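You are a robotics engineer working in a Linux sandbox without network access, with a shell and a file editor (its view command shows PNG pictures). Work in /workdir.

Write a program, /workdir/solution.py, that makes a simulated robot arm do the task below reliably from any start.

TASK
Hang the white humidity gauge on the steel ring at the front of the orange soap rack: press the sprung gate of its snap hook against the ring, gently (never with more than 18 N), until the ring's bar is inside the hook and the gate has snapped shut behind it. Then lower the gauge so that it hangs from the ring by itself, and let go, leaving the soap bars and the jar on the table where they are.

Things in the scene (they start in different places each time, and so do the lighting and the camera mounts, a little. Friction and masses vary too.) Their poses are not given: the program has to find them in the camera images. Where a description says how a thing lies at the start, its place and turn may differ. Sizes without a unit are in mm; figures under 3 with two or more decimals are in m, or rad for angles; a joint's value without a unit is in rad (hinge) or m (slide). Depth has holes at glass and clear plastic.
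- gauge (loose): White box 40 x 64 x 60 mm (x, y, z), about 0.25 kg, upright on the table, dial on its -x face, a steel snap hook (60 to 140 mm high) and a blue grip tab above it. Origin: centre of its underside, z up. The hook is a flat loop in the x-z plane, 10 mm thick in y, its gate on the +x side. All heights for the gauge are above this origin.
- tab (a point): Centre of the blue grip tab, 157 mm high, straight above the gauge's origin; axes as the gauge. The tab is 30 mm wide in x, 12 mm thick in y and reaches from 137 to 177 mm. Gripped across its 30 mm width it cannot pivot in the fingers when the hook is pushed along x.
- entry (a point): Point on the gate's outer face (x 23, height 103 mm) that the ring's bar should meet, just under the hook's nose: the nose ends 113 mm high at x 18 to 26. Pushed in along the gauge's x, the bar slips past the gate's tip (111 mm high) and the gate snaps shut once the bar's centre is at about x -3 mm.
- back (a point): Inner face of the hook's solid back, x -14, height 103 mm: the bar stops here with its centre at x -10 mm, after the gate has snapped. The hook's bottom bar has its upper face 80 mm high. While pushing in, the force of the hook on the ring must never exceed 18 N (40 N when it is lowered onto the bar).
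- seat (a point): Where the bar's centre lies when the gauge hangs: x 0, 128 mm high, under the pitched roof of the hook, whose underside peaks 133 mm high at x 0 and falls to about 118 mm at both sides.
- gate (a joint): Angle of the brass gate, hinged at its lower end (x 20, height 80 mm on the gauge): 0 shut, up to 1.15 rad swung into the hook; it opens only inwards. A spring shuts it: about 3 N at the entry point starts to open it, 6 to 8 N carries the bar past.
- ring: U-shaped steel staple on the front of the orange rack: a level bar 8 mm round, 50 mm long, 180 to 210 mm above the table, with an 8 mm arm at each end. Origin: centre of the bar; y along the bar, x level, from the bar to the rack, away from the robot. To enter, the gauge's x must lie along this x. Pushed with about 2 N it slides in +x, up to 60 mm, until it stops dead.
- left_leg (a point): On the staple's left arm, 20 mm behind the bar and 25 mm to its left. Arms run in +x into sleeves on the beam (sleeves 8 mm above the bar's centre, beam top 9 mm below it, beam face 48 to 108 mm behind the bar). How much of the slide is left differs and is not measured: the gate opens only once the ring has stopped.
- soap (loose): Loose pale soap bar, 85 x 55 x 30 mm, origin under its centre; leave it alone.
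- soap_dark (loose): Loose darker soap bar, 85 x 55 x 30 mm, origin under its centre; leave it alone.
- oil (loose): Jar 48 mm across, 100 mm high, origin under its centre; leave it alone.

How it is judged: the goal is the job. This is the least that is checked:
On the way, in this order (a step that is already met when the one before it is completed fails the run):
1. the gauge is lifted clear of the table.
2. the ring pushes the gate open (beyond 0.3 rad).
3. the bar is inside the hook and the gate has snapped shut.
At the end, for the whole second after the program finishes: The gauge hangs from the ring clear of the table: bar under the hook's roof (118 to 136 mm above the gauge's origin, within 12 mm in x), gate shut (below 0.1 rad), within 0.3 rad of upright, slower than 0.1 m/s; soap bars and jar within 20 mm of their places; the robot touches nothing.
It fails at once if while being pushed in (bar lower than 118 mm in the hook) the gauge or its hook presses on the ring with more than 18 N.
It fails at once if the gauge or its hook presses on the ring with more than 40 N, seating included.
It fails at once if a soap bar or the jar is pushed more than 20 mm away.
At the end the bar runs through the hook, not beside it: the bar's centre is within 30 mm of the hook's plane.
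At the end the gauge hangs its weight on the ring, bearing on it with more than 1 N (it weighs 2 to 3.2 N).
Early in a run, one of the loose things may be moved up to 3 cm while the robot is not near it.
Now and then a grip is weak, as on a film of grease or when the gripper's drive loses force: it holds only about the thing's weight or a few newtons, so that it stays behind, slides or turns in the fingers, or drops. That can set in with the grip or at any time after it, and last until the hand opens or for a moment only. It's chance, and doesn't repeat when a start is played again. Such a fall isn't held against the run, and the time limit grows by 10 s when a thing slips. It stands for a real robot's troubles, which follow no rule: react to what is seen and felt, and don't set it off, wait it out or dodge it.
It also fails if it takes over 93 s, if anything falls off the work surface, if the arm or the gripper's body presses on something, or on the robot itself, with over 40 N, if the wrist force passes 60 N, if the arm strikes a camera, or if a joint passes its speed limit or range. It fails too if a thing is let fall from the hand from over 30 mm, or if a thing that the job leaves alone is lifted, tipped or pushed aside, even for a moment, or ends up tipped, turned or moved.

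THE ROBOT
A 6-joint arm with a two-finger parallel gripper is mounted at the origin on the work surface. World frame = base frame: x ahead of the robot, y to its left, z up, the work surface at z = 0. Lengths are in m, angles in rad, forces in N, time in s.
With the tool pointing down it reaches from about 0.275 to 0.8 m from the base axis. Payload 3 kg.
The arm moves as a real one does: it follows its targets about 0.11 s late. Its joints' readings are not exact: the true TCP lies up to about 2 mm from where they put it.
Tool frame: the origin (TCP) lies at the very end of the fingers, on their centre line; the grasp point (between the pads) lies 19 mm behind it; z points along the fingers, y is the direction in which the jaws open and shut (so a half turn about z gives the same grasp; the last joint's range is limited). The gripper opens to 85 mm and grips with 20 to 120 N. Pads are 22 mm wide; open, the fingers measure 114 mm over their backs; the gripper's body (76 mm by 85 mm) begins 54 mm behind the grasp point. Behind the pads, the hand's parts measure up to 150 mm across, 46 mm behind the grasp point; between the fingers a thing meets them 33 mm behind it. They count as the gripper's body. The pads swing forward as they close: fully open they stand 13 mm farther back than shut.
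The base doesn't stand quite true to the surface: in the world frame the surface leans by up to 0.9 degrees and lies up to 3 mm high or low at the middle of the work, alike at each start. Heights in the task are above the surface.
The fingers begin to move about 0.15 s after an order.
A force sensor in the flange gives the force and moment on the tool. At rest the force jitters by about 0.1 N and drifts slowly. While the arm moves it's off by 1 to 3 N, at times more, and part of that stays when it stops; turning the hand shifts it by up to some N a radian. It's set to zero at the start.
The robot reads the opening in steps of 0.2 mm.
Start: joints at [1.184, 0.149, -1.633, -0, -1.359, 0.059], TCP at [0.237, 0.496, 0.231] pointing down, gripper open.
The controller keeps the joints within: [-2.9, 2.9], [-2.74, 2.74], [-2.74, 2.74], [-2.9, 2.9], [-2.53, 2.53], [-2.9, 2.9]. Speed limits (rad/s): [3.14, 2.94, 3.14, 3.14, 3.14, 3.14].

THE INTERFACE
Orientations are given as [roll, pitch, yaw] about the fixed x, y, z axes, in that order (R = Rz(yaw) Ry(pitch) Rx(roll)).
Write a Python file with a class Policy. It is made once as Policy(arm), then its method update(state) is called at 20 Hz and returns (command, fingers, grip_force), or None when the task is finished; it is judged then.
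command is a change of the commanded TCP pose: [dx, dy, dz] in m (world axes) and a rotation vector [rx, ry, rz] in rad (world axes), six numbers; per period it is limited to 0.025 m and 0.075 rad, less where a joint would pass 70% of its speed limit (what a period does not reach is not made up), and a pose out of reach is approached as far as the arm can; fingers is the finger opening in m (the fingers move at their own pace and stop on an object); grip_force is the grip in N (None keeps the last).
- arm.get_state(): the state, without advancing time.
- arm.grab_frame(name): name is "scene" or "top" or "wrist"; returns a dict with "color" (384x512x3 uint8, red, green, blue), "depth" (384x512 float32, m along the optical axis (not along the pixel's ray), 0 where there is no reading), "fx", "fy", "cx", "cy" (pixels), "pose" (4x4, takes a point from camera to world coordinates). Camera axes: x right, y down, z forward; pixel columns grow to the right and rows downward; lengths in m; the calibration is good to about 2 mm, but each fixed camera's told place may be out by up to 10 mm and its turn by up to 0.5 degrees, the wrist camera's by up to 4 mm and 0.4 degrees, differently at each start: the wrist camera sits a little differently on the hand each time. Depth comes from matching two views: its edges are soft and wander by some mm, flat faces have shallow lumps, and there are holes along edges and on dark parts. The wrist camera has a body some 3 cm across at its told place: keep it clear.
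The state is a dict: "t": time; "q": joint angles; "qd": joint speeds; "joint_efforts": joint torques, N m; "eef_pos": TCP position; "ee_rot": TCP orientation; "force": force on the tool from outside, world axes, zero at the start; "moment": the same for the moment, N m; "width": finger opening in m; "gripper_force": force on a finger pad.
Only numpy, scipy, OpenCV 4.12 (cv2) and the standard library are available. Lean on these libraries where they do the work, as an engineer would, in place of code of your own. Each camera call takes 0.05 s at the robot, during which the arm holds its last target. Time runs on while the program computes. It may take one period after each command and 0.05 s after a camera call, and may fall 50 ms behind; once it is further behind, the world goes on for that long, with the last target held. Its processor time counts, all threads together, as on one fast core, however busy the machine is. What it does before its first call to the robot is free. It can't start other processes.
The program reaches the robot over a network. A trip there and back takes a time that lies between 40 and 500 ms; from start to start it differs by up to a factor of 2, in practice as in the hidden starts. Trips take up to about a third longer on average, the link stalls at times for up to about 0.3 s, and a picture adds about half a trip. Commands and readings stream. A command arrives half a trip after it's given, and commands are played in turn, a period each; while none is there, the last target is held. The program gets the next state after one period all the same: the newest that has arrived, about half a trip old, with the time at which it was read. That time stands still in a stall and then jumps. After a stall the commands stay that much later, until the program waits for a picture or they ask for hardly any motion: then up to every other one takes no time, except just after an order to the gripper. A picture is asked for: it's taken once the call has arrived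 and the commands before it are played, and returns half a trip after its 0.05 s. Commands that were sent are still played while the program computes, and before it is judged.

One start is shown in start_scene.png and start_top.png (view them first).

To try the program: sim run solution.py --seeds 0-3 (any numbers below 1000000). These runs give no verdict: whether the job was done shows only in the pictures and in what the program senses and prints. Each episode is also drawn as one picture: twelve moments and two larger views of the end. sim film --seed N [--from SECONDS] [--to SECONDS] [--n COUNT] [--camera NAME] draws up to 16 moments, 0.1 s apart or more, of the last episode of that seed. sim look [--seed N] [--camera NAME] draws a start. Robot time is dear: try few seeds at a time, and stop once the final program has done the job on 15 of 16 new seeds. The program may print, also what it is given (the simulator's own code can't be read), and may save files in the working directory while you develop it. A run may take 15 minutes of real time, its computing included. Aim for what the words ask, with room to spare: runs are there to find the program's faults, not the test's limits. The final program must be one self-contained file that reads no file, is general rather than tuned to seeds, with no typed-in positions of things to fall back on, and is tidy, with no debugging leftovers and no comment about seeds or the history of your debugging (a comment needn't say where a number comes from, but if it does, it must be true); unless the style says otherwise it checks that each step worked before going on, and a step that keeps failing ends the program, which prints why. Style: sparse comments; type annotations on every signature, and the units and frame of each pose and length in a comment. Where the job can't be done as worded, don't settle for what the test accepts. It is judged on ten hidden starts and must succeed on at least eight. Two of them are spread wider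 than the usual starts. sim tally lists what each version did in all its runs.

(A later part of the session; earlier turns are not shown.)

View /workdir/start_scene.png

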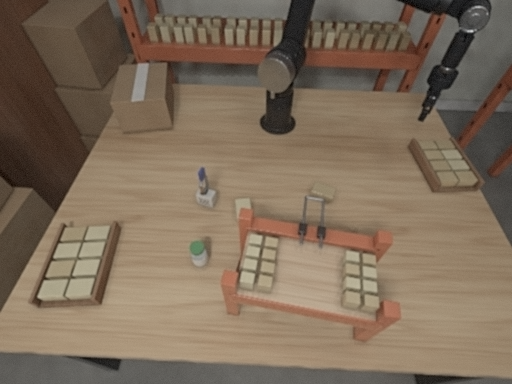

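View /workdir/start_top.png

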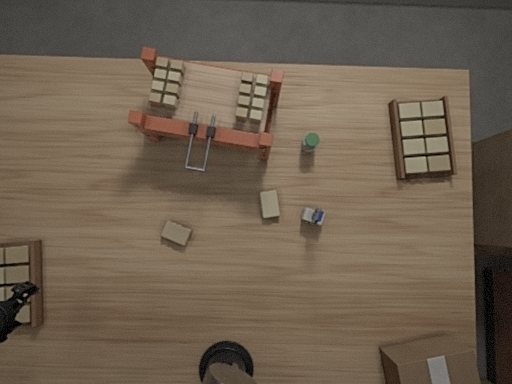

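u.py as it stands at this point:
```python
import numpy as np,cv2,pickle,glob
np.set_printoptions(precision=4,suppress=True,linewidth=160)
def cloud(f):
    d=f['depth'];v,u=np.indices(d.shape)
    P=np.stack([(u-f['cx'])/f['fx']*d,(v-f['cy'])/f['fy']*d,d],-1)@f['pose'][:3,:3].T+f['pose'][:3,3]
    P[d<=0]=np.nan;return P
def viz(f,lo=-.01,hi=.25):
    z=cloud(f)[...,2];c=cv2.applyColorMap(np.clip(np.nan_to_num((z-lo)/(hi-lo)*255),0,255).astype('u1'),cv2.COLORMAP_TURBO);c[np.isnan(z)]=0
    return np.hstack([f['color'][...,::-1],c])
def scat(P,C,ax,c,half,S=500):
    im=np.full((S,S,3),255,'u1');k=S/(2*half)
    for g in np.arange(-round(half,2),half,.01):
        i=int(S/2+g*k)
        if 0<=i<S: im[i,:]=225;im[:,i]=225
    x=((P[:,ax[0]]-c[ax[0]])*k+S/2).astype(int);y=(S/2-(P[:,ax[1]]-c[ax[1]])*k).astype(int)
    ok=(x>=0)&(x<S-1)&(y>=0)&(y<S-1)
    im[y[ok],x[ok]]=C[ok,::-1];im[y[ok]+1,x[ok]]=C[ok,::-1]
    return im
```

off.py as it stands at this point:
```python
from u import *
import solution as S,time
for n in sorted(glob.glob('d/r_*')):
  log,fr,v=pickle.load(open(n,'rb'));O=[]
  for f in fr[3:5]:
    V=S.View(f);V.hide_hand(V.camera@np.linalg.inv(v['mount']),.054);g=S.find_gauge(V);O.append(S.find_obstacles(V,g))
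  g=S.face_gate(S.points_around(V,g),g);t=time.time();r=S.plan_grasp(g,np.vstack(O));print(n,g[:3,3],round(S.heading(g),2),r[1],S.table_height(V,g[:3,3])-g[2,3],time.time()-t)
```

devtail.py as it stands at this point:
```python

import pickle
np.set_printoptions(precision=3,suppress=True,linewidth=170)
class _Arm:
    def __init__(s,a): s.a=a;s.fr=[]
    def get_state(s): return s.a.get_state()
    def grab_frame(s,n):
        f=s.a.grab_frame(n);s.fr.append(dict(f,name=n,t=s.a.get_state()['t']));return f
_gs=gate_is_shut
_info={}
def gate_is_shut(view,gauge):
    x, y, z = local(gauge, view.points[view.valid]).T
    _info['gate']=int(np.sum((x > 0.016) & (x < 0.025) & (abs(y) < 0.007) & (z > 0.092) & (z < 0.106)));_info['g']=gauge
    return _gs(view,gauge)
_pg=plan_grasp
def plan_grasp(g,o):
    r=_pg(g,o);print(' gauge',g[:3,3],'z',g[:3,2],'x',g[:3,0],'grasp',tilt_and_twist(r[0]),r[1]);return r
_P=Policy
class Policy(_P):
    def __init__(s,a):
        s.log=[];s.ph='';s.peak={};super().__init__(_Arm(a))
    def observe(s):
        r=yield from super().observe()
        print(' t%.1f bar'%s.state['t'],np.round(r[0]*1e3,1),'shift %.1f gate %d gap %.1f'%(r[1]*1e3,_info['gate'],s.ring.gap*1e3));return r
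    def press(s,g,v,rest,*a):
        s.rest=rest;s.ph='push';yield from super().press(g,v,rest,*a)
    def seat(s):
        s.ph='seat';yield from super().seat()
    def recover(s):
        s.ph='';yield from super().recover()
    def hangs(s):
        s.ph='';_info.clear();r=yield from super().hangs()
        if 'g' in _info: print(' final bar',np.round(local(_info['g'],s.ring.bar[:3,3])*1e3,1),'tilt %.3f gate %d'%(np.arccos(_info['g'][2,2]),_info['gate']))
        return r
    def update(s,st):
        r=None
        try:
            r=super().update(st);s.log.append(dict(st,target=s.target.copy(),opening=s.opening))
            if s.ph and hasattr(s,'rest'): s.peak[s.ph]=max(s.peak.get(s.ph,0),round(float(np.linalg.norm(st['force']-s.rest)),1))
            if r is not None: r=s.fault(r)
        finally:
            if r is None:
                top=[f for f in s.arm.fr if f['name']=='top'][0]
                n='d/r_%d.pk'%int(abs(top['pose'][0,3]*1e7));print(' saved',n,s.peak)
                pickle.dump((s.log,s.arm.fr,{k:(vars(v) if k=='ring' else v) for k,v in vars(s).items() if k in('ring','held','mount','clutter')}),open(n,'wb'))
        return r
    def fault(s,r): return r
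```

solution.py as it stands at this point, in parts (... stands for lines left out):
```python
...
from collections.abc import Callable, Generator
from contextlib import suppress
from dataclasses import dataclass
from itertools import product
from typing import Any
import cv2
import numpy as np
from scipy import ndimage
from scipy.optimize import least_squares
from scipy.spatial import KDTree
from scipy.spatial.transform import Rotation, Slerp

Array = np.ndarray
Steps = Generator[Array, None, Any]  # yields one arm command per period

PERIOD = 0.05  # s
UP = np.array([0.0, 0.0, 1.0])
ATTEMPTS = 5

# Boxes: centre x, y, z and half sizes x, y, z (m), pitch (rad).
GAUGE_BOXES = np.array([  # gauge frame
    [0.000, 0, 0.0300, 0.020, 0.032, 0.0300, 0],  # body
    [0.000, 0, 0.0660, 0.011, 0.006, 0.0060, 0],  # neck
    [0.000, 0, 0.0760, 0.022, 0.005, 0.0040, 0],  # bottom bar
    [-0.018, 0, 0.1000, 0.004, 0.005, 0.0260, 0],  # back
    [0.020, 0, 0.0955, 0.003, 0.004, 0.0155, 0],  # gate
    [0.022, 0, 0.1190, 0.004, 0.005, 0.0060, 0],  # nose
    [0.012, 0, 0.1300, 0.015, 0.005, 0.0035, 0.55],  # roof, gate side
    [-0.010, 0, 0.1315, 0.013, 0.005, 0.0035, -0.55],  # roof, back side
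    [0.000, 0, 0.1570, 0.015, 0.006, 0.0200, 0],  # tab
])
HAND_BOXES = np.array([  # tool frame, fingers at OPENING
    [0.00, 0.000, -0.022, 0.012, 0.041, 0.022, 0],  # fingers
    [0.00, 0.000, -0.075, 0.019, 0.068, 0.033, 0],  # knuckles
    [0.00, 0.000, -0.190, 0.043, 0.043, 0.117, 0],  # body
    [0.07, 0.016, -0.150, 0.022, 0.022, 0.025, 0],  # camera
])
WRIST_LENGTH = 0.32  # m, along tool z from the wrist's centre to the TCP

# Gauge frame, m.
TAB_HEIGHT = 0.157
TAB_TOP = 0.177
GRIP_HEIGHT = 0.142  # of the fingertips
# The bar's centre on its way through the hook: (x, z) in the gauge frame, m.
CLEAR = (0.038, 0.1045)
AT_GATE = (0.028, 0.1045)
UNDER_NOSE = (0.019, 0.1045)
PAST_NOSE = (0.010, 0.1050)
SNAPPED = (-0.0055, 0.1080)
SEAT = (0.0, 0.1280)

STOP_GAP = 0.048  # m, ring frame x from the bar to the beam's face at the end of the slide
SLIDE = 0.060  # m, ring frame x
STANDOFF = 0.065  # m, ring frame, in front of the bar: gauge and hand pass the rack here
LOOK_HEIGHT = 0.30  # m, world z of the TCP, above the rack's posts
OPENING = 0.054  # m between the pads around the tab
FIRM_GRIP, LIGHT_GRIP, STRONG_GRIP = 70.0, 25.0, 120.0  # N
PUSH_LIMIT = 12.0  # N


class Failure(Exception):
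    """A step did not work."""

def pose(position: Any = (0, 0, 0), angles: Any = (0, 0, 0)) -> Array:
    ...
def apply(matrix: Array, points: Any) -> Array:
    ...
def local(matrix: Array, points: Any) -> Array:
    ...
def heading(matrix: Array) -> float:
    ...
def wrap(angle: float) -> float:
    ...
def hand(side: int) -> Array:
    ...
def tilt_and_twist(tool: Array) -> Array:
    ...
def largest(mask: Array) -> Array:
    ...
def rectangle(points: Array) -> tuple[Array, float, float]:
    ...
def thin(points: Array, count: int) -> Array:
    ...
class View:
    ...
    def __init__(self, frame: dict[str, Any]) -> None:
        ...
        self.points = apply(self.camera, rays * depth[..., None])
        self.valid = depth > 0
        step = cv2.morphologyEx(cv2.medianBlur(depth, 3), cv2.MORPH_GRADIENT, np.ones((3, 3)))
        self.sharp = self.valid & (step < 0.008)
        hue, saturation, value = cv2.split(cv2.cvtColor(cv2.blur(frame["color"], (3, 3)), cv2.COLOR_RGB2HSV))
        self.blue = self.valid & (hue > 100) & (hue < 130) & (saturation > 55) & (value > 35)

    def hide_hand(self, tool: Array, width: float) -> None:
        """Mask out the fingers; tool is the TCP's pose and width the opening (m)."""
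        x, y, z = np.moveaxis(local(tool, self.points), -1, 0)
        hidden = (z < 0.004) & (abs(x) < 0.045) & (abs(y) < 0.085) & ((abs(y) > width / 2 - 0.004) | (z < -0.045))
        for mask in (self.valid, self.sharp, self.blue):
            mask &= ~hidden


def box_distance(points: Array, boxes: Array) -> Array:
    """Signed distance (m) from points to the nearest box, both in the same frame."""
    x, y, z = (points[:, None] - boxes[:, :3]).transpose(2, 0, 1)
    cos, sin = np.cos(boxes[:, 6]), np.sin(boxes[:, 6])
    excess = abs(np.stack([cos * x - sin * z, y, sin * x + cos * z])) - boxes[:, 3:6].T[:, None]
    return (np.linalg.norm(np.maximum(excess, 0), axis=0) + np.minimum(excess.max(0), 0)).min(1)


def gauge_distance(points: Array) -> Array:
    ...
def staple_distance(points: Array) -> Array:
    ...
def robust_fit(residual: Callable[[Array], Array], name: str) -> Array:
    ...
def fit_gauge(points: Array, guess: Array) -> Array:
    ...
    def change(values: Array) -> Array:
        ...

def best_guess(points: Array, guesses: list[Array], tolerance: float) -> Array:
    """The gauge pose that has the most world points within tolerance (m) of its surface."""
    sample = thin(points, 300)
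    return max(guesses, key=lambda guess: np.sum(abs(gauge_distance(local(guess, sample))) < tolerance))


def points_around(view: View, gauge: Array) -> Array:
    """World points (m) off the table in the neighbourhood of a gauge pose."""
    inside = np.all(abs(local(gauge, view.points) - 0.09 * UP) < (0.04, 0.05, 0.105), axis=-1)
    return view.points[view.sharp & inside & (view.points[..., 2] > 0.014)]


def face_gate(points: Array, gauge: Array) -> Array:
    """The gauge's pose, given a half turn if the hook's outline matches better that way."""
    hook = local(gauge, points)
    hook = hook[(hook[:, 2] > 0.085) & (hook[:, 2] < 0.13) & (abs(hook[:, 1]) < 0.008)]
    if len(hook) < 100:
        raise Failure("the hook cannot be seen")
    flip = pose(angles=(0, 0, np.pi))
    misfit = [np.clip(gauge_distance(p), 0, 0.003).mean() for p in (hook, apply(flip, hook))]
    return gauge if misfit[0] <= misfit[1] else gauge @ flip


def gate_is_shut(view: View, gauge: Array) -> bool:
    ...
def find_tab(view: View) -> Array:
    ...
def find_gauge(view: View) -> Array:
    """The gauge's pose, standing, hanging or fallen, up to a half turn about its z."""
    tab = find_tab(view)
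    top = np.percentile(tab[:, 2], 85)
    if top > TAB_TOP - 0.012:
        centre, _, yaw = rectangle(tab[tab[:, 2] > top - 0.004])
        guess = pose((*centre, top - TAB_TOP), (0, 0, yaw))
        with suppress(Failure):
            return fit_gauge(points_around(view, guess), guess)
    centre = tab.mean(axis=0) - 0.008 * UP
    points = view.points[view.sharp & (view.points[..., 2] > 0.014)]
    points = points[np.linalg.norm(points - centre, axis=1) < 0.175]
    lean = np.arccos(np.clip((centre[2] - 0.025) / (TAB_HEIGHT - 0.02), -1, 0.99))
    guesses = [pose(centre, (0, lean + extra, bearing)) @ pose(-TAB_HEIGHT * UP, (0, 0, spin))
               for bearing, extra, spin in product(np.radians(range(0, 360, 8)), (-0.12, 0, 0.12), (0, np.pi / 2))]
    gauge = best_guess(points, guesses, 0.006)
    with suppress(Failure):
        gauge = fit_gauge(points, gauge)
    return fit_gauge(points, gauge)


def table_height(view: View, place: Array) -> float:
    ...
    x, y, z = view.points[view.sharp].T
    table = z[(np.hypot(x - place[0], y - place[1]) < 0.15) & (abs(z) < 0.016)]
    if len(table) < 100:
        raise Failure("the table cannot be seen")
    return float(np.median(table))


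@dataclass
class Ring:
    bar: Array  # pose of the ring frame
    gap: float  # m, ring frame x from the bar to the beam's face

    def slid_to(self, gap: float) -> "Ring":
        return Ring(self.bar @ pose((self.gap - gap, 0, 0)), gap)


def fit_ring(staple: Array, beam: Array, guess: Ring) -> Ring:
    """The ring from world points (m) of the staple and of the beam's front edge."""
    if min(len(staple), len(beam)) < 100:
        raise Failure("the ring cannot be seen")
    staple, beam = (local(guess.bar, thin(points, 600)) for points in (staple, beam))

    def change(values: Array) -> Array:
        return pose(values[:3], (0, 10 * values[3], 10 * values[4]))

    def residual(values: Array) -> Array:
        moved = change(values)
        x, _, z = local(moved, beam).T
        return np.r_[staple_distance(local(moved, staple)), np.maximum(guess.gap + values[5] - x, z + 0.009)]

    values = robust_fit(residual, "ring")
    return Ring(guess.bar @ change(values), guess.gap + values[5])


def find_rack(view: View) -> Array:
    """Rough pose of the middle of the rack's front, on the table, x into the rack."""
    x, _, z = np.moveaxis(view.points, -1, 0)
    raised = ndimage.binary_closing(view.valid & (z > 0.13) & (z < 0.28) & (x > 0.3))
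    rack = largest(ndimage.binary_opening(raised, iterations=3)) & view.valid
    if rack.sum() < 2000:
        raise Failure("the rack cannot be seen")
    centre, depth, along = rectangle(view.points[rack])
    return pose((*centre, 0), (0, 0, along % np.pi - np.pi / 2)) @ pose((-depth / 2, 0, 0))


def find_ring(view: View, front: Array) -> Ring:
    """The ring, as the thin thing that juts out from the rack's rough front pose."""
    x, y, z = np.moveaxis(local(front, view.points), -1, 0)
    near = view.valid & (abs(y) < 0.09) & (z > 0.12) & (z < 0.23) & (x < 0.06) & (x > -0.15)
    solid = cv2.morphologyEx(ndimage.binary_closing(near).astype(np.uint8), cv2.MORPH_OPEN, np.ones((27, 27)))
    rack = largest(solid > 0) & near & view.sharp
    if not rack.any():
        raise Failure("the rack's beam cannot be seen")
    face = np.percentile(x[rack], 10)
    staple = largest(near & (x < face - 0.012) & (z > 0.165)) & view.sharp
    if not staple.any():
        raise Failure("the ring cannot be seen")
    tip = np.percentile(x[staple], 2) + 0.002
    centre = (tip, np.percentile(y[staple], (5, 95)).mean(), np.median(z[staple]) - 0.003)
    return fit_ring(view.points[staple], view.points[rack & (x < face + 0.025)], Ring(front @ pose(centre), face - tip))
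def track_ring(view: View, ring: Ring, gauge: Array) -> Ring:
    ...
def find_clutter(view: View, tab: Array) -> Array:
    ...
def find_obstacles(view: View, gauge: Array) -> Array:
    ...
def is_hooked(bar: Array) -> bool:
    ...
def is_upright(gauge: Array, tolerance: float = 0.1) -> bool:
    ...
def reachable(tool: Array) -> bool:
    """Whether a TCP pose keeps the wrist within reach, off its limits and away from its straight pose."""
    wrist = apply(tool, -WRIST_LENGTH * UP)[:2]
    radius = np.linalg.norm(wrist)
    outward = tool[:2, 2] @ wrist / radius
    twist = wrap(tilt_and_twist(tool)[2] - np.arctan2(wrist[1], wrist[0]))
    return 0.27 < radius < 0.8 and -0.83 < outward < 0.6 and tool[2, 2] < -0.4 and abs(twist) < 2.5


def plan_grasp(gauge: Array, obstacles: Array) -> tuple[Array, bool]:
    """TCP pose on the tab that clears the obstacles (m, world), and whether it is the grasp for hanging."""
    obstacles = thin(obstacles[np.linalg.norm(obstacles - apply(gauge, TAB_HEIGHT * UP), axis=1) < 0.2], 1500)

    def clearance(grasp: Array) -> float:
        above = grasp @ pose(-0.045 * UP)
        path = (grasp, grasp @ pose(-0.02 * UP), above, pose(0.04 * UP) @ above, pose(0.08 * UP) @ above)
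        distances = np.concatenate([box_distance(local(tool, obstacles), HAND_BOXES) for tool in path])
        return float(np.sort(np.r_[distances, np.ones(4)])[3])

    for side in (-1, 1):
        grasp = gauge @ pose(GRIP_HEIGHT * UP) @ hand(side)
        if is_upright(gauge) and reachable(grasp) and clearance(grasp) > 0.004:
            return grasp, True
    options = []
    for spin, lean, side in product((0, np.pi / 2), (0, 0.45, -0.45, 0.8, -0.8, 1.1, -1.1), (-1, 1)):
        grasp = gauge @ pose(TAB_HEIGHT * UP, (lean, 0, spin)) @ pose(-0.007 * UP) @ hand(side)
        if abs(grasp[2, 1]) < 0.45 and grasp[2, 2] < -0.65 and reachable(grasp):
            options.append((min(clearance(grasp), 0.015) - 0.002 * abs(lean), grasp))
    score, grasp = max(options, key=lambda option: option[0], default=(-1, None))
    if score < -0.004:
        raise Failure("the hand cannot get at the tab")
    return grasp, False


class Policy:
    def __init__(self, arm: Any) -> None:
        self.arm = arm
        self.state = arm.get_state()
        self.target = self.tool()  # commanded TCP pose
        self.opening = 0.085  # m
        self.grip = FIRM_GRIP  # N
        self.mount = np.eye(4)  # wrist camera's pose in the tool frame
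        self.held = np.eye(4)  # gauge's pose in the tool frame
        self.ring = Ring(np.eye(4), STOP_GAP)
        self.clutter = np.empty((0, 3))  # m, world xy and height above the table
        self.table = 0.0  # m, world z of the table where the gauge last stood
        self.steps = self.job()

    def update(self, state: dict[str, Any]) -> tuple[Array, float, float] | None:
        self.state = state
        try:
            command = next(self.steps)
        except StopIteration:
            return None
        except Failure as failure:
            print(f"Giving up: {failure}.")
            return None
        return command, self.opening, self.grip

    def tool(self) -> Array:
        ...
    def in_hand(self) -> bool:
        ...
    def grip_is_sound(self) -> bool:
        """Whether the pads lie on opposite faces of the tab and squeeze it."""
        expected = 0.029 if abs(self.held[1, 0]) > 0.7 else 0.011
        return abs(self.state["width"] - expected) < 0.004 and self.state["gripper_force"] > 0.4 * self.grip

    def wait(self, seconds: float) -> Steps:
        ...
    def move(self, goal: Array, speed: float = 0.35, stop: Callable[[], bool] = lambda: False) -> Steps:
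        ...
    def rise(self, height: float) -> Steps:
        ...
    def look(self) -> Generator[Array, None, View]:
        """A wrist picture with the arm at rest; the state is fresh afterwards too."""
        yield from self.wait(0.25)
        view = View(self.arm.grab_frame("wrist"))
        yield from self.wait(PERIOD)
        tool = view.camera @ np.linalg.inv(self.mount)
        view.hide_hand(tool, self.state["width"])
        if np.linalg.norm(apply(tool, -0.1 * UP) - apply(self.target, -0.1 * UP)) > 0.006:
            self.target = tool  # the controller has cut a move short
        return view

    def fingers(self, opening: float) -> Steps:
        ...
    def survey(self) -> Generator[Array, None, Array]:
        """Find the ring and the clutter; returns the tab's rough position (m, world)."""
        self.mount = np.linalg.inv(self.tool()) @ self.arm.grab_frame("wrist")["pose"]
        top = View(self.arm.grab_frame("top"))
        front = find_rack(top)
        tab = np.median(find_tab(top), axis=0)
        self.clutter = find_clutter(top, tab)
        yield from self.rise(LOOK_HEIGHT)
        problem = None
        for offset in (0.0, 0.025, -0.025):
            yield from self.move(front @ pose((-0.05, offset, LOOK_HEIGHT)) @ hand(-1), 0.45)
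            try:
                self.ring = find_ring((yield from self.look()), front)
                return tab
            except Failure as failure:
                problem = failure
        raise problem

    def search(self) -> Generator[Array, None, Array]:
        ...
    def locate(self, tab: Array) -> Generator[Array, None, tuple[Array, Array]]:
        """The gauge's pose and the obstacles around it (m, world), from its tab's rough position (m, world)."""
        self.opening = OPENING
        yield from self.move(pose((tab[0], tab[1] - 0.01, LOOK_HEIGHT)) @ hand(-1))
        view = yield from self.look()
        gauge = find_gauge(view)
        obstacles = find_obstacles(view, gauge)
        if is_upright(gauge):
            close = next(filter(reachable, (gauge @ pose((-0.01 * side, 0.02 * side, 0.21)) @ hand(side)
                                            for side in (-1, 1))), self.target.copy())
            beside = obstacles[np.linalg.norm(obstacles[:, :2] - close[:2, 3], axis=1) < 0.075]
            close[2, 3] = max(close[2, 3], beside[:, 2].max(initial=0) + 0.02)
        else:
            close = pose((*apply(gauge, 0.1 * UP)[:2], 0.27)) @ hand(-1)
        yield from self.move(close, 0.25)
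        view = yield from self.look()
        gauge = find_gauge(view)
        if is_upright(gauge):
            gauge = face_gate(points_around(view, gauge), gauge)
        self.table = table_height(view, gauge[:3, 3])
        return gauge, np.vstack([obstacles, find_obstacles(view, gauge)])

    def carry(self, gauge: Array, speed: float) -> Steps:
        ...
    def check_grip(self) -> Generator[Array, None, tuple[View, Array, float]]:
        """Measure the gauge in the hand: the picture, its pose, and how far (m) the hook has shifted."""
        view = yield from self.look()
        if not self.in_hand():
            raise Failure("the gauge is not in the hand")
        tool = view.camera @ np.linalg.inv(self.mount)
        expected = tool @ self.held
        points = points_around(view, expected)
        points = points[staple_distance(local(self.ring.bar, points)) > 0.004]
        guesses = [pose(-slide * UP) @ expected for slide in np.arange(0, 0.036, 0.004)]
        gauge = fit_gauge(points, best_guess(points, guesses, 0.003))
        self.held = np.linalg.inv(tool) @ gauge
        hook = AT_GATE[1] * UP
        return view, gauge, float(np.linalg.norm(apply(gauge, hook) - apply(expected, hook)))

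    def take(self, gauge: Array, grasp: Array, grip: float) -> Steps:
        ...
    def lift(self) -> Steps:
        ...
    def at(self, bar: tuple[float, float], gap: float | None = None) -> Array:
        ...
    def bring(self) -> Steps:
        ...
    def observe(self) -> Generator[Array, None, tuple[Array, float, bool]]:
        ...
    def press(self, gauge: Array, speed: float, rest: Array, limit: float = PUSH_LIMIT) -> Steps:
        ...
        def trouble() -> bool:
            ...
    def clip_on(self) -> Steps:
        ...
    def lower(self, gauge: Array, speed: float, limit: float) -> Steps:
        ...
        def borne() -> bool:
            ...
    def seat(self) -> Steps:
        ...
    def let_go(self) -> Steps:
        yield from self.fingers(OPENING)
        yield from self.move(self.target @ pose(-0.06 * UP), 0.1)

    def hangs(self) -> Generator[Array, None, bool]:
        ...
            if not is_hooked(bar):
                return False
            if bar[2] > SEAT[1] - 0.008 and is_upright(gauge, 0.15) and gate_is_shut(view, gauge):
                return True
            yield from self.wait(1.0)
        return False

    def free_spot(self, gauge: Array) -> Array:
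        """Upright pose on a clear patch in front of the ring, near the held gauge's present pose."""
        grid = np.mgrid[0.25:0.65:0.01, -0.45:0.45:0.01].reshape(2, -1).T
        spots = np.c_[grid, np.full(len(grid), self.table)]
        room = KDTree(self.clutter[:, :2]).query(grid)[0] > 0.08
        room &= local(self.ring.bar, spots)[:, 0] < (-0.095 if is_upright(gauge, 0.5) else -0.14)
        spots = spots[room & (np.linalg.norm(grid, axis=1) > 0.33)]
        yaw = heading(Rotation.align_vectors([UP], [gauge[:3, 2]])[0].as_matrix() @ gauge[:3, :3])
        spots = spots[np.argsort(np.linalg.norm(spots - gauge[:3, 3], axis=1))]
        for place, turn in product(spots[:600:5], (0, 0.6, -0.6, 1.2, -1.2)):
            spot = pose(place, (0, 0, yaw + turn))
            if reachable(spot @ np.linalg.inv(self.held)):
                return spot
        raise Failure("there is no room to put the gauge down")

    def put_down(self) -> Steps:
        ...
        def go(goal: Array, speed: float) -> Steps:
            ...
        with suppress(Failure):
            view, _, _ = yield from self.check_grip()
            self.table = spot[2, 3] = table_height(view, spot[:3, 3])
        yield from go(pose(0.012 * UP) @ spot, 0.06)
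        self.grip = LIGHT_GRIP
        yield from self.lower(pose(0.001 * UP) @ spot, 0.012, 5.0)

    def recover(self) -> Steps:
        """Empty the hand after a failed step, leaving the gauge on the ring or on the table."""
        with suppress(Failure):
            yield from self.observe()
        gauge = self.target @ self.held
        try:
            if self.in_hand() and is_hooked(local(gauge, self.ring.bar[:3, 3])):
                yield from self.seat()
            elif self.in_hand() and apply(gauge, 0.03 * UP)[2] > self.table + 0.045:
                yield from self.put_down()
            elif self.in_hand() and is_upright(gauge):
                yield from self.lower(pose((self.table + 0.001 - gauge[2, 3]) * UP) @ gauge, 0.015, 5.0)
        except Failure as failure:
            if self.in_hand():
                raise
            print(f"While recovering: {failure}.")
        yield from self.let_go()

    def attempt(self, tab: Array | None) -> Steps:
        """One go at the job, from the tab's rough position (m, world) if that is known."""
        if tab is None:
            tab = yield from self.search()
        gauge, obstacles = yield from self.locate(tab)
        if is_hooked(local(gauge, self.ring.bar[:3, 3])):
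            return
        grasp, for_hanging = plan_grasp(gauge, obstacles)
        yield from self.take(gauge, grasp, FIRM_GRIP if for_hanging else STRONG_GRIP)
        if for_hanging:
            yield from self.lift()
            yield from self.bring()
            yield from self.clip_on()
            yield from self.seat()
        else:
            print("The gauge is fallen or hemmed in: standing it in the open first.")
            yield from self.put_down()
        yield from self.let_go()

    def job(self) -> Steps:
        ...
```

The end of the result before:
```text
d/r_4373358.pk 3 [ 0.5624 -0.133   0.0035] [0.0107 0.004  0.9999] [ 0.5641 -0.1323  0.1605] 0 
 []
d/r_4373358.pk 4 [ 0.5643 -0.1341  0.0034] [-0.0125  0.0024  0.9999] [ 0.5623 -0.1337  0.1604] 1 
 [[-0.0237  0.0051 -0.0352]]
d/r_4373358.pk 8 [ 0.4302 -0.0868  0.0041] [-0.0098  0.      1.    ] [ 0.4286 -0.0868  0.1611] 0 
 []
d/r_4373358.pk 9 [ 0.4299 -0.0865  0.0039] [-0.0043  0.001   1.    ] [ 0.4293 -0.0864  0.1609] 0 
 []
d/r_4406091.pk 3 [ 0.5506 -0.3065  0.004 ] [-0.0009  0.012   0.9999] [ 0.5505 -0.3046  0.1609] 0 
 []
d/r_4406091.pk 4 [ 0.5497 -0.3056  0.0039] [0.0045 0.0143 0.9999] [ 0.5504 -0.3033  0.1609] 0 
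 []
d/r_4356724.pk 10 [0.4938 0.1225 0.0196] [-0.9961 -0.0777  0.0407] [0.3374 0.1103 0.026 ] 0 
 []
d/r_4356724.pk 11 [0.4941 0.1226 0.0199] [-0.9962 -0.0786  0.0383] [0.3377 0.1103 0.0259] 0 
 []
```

```bash
cd /workdir; cp solution.py v3.py; cat > edlib.py <<'E'
s=open('solution.py').read()
def between(a,b,new):
    global s
    i=s.index(a);j=s.index(b,i) if b else len(s);s=s[:i]+new+s[j:]
def rep(a,b):
    global s
    assert s.count(a)==1,a;s=s.replace(a,b)
def save(): open('solution.py','w').write(s)
E
cat > ed.py <<'E'
from edlib import *
between("HAND_BOXES","WRIST_LENGTH",'''HAND_BOXES = np.array([  # tool frame, fingers at OPENING
    [0.00, 0.000, -0.022, 0.012, 0.041, 0.022, 0],  # fingers
    [0.00, 0.000, -0.075, 0.019, 0.068, 0.033, 0],  # knuckles
    [0.00, 0.000, -0.125, 0.039, 0.043, 0.052, 0],  # body
    [0.00, 0.000, -0.250, 0.055, 0.055, 0.075, 0],  # wrist
    [0.07, 0.016, -0.150, 0.022, 0.022, 0.025, 0],  # camera
])
''')
rep("TAB_HEIGHT = 0.157\n","BODY_HEIGHT = 0.030\nTAB_HEIGHT = 0.157\n")
rep("70.0, 25.0, 120.0","70.0, 25.0, 90.0")
between("    def hide_hand","def box_distance",'''    def hide_hand(self, tool: Array, span: float) -> None:
        """Mask out the hand at TCP pose tool, except for a held thing span (m) wide between the pads."""
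        x, y, z = np.moveaxis(local(tool, self.points), -1, 0)
        gripped = (abs(y) < span / 2 - 0.004) & (z > -0.045)
        hidden = self.valid & (z < 0.004) & (abs(x) < 0.05) & (abs(y) < 0.085) & ~gripped
        hidden = ndimage.binary_dilation(hidden, iterations=2)
        for mask in (self.valid, self.sharp, self.blue):
            mask &= ~hidden


''')
rep('view.hide_hand(tool, self.state["width"])','view.hide_hand(tool, self.state["width"] if self.in_hand() else 0.0)')
between("def points_around","def face_gate",'''def points_around(points: Array, gauge: Array) -> Array:
    """Those world points (m) that lie off the table and near a gauge pose."""
    inside = np.all(abs(local(gauge, points) - 0.09 * UP) < (0.04, 0.05, 0.105), axis=-1)
    return points[inside & (points[:, 2] > 0.014)]


''')
rep("points_around(view, guess)","points_around(view.points[view.sharp], guess)")
rep("points_around(view, expected)","points_around(view.points[view.sharp], expected)")
rep("face_gate(points_around(view, gauge), gauge)","face_gate(view, gauge)")
rep("def face_gate(points: Array,","def face_gate(view: View,")
rep("hook = local(gauge, points)","hook = local(gauge, view.points[view.valid])")
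rep("(abs(hook[:, 1]) < 0.008)]","np.all(abs(hook[:, :2]) < (0.03, 0.007), axis=1)]")
rep('''0, 0)), gap)
''','''0, 0)), gap)

    def outline(self) -> Array:
        """World points (m) along the staple and the edges of the beam's face."""
        lines = [((-0.003, -0.028, 0), (-0.003, 0.028, 0))]
        lines += [((0, y, 0), (self.gap, y, 0)) for y in (-0.028, 0.028)]
        lines += [((self.gap, -0.2, z), (self.gap, 0.2, z)) for z in (-0.01, -0.065)]
        return apply(self.bar, np.vstack([np.linspace(a, b, 60) for a, b in lines]))
''')
between("def plan_grasp","class Policy",'''@dataclass
class Grasp:
    tool: Array  # TCP pose
    span: float  # m between the pads when they hold
    purpose: str  # "hang", "stand" (upright in the open) or "lay" (where it can be stood up from)

    @property
    def opening(self) -> float:
        """Finger opening (m) for the approach."""
        return OPENING if self.span < 0.035 else 0.085

    def clearance(self, obstacles: Array) -> float:
        """Room (m) between the approaching hand and world points (m), ignoring three strays."""
        boxes = HAND_BOXES.copy()
        boxes[:2, 4] += (self.opening - OPENING) * np.array([0.5, 0.25])
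        above = self.tool @ pose(-0.045 * UP)
        path = (self.tool, self.tool @ pose(-0.02 * UP), above, pose(0.04 * UP) @ above, pose(0.08 * UP) @ above)
        distances = np.min([box_distance(local(tool, obstacles), boxes) for tool in path], axis=0)
        return float(np.sort(distances)[3])


def plan_grasp(gauge: Array, obstacles: Array) -> Grasp:
    """The most useful grasp on the gauge at a pose that clears the obstacles (m, world)."""
    for side in (-1, 1):
        grasp = Grasp(gauge @ pose(GRIP_HEIGHT * UP) @ hand(side), 0.030, "hang")
        if is_upright(gauge) and reachable(grasp.tool) and grasp.clearance(obstacles) > 0.004:
            return grasp
    obstacles = thin(obstacles[np.argsort(np.linalg.norm(obstacles - apply(gauge, 0.1 * UP), axis=1))[:1500]], 700)
    holds = [("stand", TAB_HEIGHT, (0.030, 0.012), (0, 0.45, 0.8), 0.0)]
    if not is_upright(gauge, 1.1):
        holds += [("lay", TAB_HEIGHT, (0.030, 0.012), (1.3, 1.57, 1.9), 0.009),
                  ("lay", BODY_HEIGHT, (0.040, 0.064), (1.1, 1.3, 1.57), 0.007)]
    options = []
    for (purpose, height, spans, leans, cost), axis, sign, side in product(holds, (0, 1), (-1, 1), (-1, 1)):
        for lean in leans:
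            tool = gauge @ pose(height * UP, (sign * lean, 0, axis * np.pi / 2)) @ pose(-0.007 * UP) @ hand(side)
            if abs(tool[2, 1]) < 0.45 and tool[2, 2] < -0.65 and reachable(tool):
                grasp = Grasp(tool, spans[axis], purpose)
                room = min(grasp.clearance(obstacles), 0.015)
                if room > -0.002:
                    options.append((room - cost - 0.003 * tool[2, 2], grasp))
    if not options:
        raise Failure("the hand cannot get at the gauge")
    return max(options, key=lambda option: option[0])[1]


''')
rep("        self.ring = Ring(np.eye","        self.span = 0.0  # m, width of the part that is gripped\n        self.ring = Ring(np.eye")
between('        """Whether the pads lie','    def wait','''        """Whether the pads lie flat on the part they were meant for and squeeze it."""
        return abs(self.state["width"] + 0.001 - self.span) < 0.004 and self.state["gripper_force"] > 0.4 * self.grip

''')
between("        obstacles = find_obstacles(view, gauge)\n        if is_up","        yield from self.move(close",'''        obstacles = np.vstack([find_obstacles(view, gauge), self.ring.outline()])
        close = pose((*apply(gauge, 0.1 * UP)[:2], 0.27)) @ hand(-1)
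        if is_upright(gauge):
            beside = obstacles[np.linalg.norm(obstacles[:, :2] - gauge[:2, 3], axis=1) < 0.1]
            height = np.clip(beside[:, 2].max(initial=0) + 0.02 - gauge[2, 3], 0.21, 0.28)
            sides = (gauge @ pose((-0.01 * side, (0.4 * height - 0.064) * side, height)) @ hand(side) for side in (-1, 1))
            close = next(filter(reachable, sides), close)
''')
between("    def take","    def lift",'''    def take(self, gauge: Array, grasp: Grasp) -> Steps:
        """Close the fingers on the gauge at a pose."""
        self.opening = grasp.opening
        above = grasp.tool @ pose(-0.045 * UP)
        if np.linalg.norm(tilt_and_twist(above) - tilt_and_twist(self.target)) > 0.3 or self.target[2, 3] > 0.225:
            yield from self.move(pose((max(self.target[2, 3], 0.26) - above[2, 3]) * UP) @ above, 0.25)
        yield from self.move(above, 0.2)
        rest = self.state["force"].copy()
        if not (yield from self.move(grasp.tool, 0.09, lambda: np.linalg.norm(self.state["force"] - rest) > 10)):
            yield from self.move(above, 0.1)
            raise Failure("the hand touched something on its way to the gauge")
        self.held, self.span = np.linalg.inv(grasp.tool) @ gauge, grasp.span
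        self.grip = FIRM_GRIP if is_upright(gauge) or grasp.span > 0.035 else STRONG_GRIP
        yield from self.wait(0.1)
        yield from self.fingers(0.0)
        if not self.grip_is_sound():
            raise Failure("the fingers have no sound grip on the gauge")

''')
rep("yield from self.fingers(OPENING)","yield from self.fingers(OPENING if self.span < 0.035 else 0.085)")
between("    def free_spot","    def recover",'''    def free_spot(self, stances: list[Array], distance: float) -> Array:
        """The nearest clear pose for the held gauge, at least distance (m) in front of the bar.

        A stance is a gauge pose relative to a place on the table, with world axes.
        """
        grid = np.mgrid[0.2:0.65:0.015, -0.45:0.45:0.015].reshape(2, -1).T
        places = np.c_[grid, np.full(len(grid), self.table)]
        places = places[np.argsort(np.linalg.norm(places - (self.target @ self.held)[:3, 3], axis=1))]
        clutter = KDTree(self.clutter[:, :2])
        free = np.ones((len(places), len(stances)), bool)
        for (index, stance), height in product(enumerate(stances), (BODY_HEIGHT, 0.1, TAB_TOP)):
            points = places + apply(stance, height * UP)
            free[:, index] &= clutter.query(points[:, :2])[0] > 0.075
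            free[:, index] &= local(self.ring.bar, points)[:, 0] < -distance
            free[:, index] &= np.linalg.norm(points[:, :2], axis=1) > 0.32
        for place, index in np.argwhere(free):
            spot = pose(places[place]) @ stances[index]
            if reachable(spot @ np.linalg.inv(self.held)):
                return spot
        raise Failure("there is no room to put the gauge down")

    def shift(self, gauge: Array, speed: float) -> Steps:
        """Take the gauge to a pose at speed (m/s) as long as it is in the hand, however poor the grip."""
        if not (yield from self.move(gauge @ np.linalg.inv(self.held), speed, lambda: not self.in_hand())):
            raise Failure("the gauge fell out of the hand")

    def hover(self, spot: Array) -> Steps:
        """Back the gauge away from the rack, then bring it to HOVER above a pose, turning it about its body."""
        gauge = self.target @ self.held
        x, y, _ = local(self.ring.bar, gauge[:3, 3])
        if abs(y) < 0.08 and x > -0.045 and is_upright(gauge, 0.5):
            gauge = pose(0.004 * UP - (x + 0.045) * self.ring.bar[:3, 0]) @ gauge
            yield from self.shift(gauge, 0.06)
        body = apply(spot, BODY_HEIGHT * UP) + HOVER * UP
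        gauge = pose(max(0, body[2] - apply(gauge, BODY_HEIGHT * UP)[2]) * UP) @ gauge
        yield from self.shift(gauge, 0.1)
        if abs(y) > 0.08 and x > -STANDOFF:
            yield from self.shift(pose(-(x + STANDOFF) * self.ring.bar[:3, 0]) @ gauge, 0.15)
        turn = Slerp([0, 1], Rotation.from_matrix([gauge[:3, :3], spot[:3, :3]]))
        for share in (1,) if is_upright(gauge, 0.5) else (0, 0.5, 1):
            yield from self.shift(pose(body, turn(share).as_euler("xyz")) @ pose(-BODY_HEIGHT * UP), 0.15)

    def set_down(self, spot: Array) -> Steps:
        """Lower the held gauge to a pose on the table, the last part by feel."""
        if (self.target @ self.held)[2, 3] > spot[2, 3] + 0.012:
            yield from self.shift(pose(0.012 * UP) @ spot, 0.06)
        if is_upright(spot):
            self.grip = LIGHT_GRIP
        yield from self.lower(pose(0.001 * UP) @ spot, 0.012, 5.0)

    def stand_up(self) -> Steps:
        """Stand the held gauge upright in the open."""
        gauge = self.target @ self.held
        yaw = heading(Rotation.align_vectors([UP], [gauge[:3, 2]])[0].as_matrix() @ gauge[:3, :3])
        stances = [pose(angles=(0, 0, yaw + turn)) for turn in (0, 0.6, -0.6, 1.2, -1.2)]
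        spot = self.free_spot(stances, 0.095 if is_upright(gauge, 0.5) else 0.13)
        yield from self.hover(spot)
        with suppress(Failure):
            view, _, _ = yield from self.check_grip()
            self.table = spot[2, 3] = table_height(view, spot[:3, 3])
        yield from self.set_down(spot)

    def lay_across(self) -> Steps:
        """Lay the held, fallen gauge in the open, parallel to the rack, where a slanted hand can reach its tab."""
        gauge = self.target @ self.held
        gauge[:3, 3] = (0, 0, gauge[2, 3] - self.table)
        turn = wrap(2 * (heading(self.ring.bar) + np.pi / 2 - np.arctan2(gauge[1, 2], gauge[0, 2]))) / 2
        stances = [pose(angles=(0, 0, turn + extra)) @ gauge for extra in (0, np.pi)]
        spot = self.free_spot(stances, 0.09)
        yield from self.hover(spot)
        with suppress(Failure):
            spot[2, 3] += table_height((yield from self.look()), spot[:3, 3]) - self.table
        yield from self.set_down(spot)

''')
between("            elif self.in_hand() and apply","        except Failure as failure:\n            if self.in",'''            elif self.in_hand() and apply(gauge, BODY_HEIGHT * UP)[2] > self.table + 0.045:
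                yield from self.stand_up()
            elif self.in_hand() and is_upright(gauge):
                yield from self.set_down(pose((self.table - gauge[2, 3]) * UP) @ gauge)
''')
between("        grasp, for_hanging","        yield from self.let_go()\n\n    def job",'''        grasp = plan_grasp(gauge, obstacles)
        yield from self.take(gauge, grasp)
        if grasp.purpose == "hang":
            yield from self.lift()
            yield from self.bring()
            yield from self.clip_on()
            yield from self.seat()
        else:
            print(f"The gauge is fallen or hemmed in: moving it to {grasp.purpose} it in the open.")
            yield from self.stand_up() if grasp.purpose == "stand" else self.lay_across()
''')
rep("OPENING = 0.054","HOVER = 0.045  # m above the table, clear of the soap bars\nOPENING = 0.054")
rep("ATTEMPTS = 5","ATTEMPTS = 6")
save()
E
python3 ed.py; sed -i 's/tilt_and_twist(r\[0\]),r\[1\]/tilt_and_twist(r.tool),r.span,r.purpose,round(r.clearance(o),3)/' devtail.py
cat > off.py <<'E'
from u import *
import solution as S,time
for n in sorted(glob.glob('d/r_*')):
  log,fr,v=pickle.load(open(n,'rb'));O=[S.Ring(**v['ring']).outline()];gs=[]
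  for f in fr[3:5]:
    V=S.View(f);V.hide_hand(V.camera@np.linalg.inv(v['mount']),0);g=S.find_gauge(V);O.append(S.find_obstacles(V,g))
    h=S.local(g,V.points[V.valid]);h=h[(h[:,2]>.085)&(h[:,2]<.13)&np.all(abs(h[:,:2])<(.03,.007),axis=1)]
    gs.append((len(h),np.array([np.clip(S.gauge_distance(p),0,.003).mean()*1e3 for p in(h,h*[-1,-1,1])]).round(2)))
  g=S.face_gate(V,g);O=np.vstack(O);r=S.plan_grasp(g,O);print(n,round(S.heading(g),2),r.purpose,round(r.clearance(O),3),gs)
E
python3 off.py; (cat solution.py devtail.py fault.py; echo "COND=lambda s,g,b: s.ph=='push' and b[0]<.022") > dev1.py;  sim run dev1.py --seeds 15-16
```

```text
d/r_4212778.pk 0.35 hang 0.122 [(411, array([0.58, 0.92])), (839, array([0.41, 0.79]))]
d/r_4255887.pk 0.06 hang 0.088 [(578, array([0.47, 0.76])), (893, array([0.4 , 0.89]))]
d/r_4274767.pk 0.44 hang 0.021 [(342, array([0.84, 1.08])), (821, array([0.41, 0.67]))]
d/r_4325294.pk 0.54 hang 0.021 [(465, array([0.45, 0.71])), (854, array([0.33, 0.86]))]
d/r_4356724.pk -0.55 hang 0.162 [(433, array([0.64, 1.06])), (847, array([0.38, 0.97]))]
d/r_4373358.pk -0.06 hang 0.08 [(479, array([0.59, 0.82])), (892, array([0.41, 0.95]))]
d/r_4375533.pk -0.56 hang 0.085 [(441, array([0.76, 1.36])), (823, array([0.37, 0.84]))]
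d/r_4405906.pk -0.28 hang 0.041 [(628, array([0.49, 0.98])), (905, array([0.51, 0.97]))]
d/r_4406091.pk -0.58 hang 0.125 [(484, array([0.48, 0.98])), (869, array([0.41, 0.85]))]
d/r_4451010.pk 0.46 hang 0.105 [(457, array([0.65, 0.89])), (850, array([0.48, 0.82]))]
d/r_4531556.pk 0.27 hang 0.048 [(453, array([0.6 , 0.74])), (832, array([0.41, 0.84]))]
d/r_4582296.pk -0.04 hang 0.121 [(451, array([0.64, 0.99])), (851, array([0.38, 0.88]))]
d/r_4595239.pk -0.48 hang 0.227 [(492, array([0.5, 1.1])), (876, array([0.45, 0.81]))]
d/r_4619619.pk 0.49 hang 0.01 [(368, array([0.85, 1.22])), (816, array([0.29, 0.76]))]
d/r_4629875.pk 0.21 hang 0.153 [(466, array([0.64, 0.87])), (837, array([0.37, 0.92]))]
d/r_4648510.pk -0.09 hang 0.128 [(438, array([0.93, 1.23])), (860, array([0.38, 0.77]))]
seed 15: ran (59.68 s, 0.05 s of it while the program computed)
  peaks (forces smoothed over 0.04 s; joint_speed as a share of its limit): {'wrist_N': 10.83, 'joint_speed': 0.34}
  printed:
     gauge [ 0.564 -0.134  0.003] z [-0.013  0.002  1.   ] x [ 0.998 -0.056  0.013] grasp [-0.002 -0.013 -1.627] 0.03 hang 0.08
     t16.5 bar [ 37.6  -0.4 104.3] shift 0.1 gate 178 gap 75.3
     FAULT 17.0417 [ 0.022 -0.     0.105]
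    At 18 s: the grip gave way.
     gauge [ 0.534  0.206 -0.   ] z [0.007 0.005 1.   ] x [ 0.986 -0.165 -0.006] grasp [-0.005  0.007 -0.165] 0.012 stand 0.04
    The gauge is fallen or hemmed in: moving it to stand it in the open.
     gauge [ 0.519  0.222 -0.   ] z [0.    0.003 1.   ] x [ 0.987 -0.16   0.   ] grasp [-0.003  0.    -1.731] 0.03 hang 0.018
     t45.6 bar [ 37.8  -0.3 104.5] shift 0.1 gate 165 gap 63.5
     t47.0 bar [ 26.5   0.1 104.2] shift 0.5 gate 176 gap 51.9
     t51.5 bar [ -5.2   0.2 107.5] shift 0.8 gate 167 gap 47.8
     t53.6 bar [ -1.    0.9 124.5] shift 0.1 gate 184 gap 48.1
     final bar [ -0.3  -0.9 128.6] tilt 0.014 gate 76
    The gauge hangs on the ring.
     saved d/r_4373358.pk {'push': 10.3, 'seat': 3.4}
seed 16: ran (71.73 s, 0.05 s of it while the program computed)
  peaks (forces smoothed over 0.04 s; joint_speed as a share of its limit): {'wrist_N': 16.14, 'joint_speed': 0.33}
  printed:
     gauge [ 0.487 -0.298  0.005] z [-0.001  0.011  1.   ] x [ 0.85  -0.527  0.007] grasp [-0.011 -0.001 -2.125] 0.03 hang 0.162
     t17.5 bar [ 38.5  -1.3 105.2] shift 0.1 gate 181 gap 72.6
     FAULT 18.0833 [ 0.021 -0.     0.105]
    At 19 s: the grip gave way.
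     gauge [0.526 0.122 0.   ] z [0.004 0.006 1.   ] x [ 1.    -0.016 -0.003] grasp [-0.006  0.004 -0.016] 0.012 stand 0.044
    The gauge is fallen or hemmed in: moving it to stand it in the open.
     gauge [0.487 0.122 0.   ] z [0.012 0.01  1.   ] x [ 1.    -0.021 -0.012] grasp [-0.01   0.012 -1.592] 0.03 hang 0.033
    At 44 s: the grip gave way.
     gauge [0.487 0.122 0.   ] z [0.003 0.008 1.   ] x [ 1.    -0.014 -0.003] grasp [-0.008  0.003 -1.585] 0.03 hang 0.034
     t57.4 bar [ 38.3  -0.8 104.3] shift 0.4 gate 189 gap 61.3
     t58.8 bar [ 27.5  -0.2 104.4] shift 0.2 gate 209 gap 51.7
     t63.4 bar [ -6.5  -0.1 107.6] shift 0.4 gate 175 gap 48.4
     t65.6 bar [ -0.6   1.5 124.3] shift 0.1 gate 184 gap 48.2
     final bar [  0.1  -0.7 128.6] tilt 0.018 gate 79
    The gauge hangs on the ring.
     saved d/r_4356724.pk {'push': 8.4, 'seat': 4.5}
seed 15 drawn, picture: /workdir/pics/film_23_15.png
seed 16 drawn, picture: /workdir/pics/film_23_16.png
2 run
```

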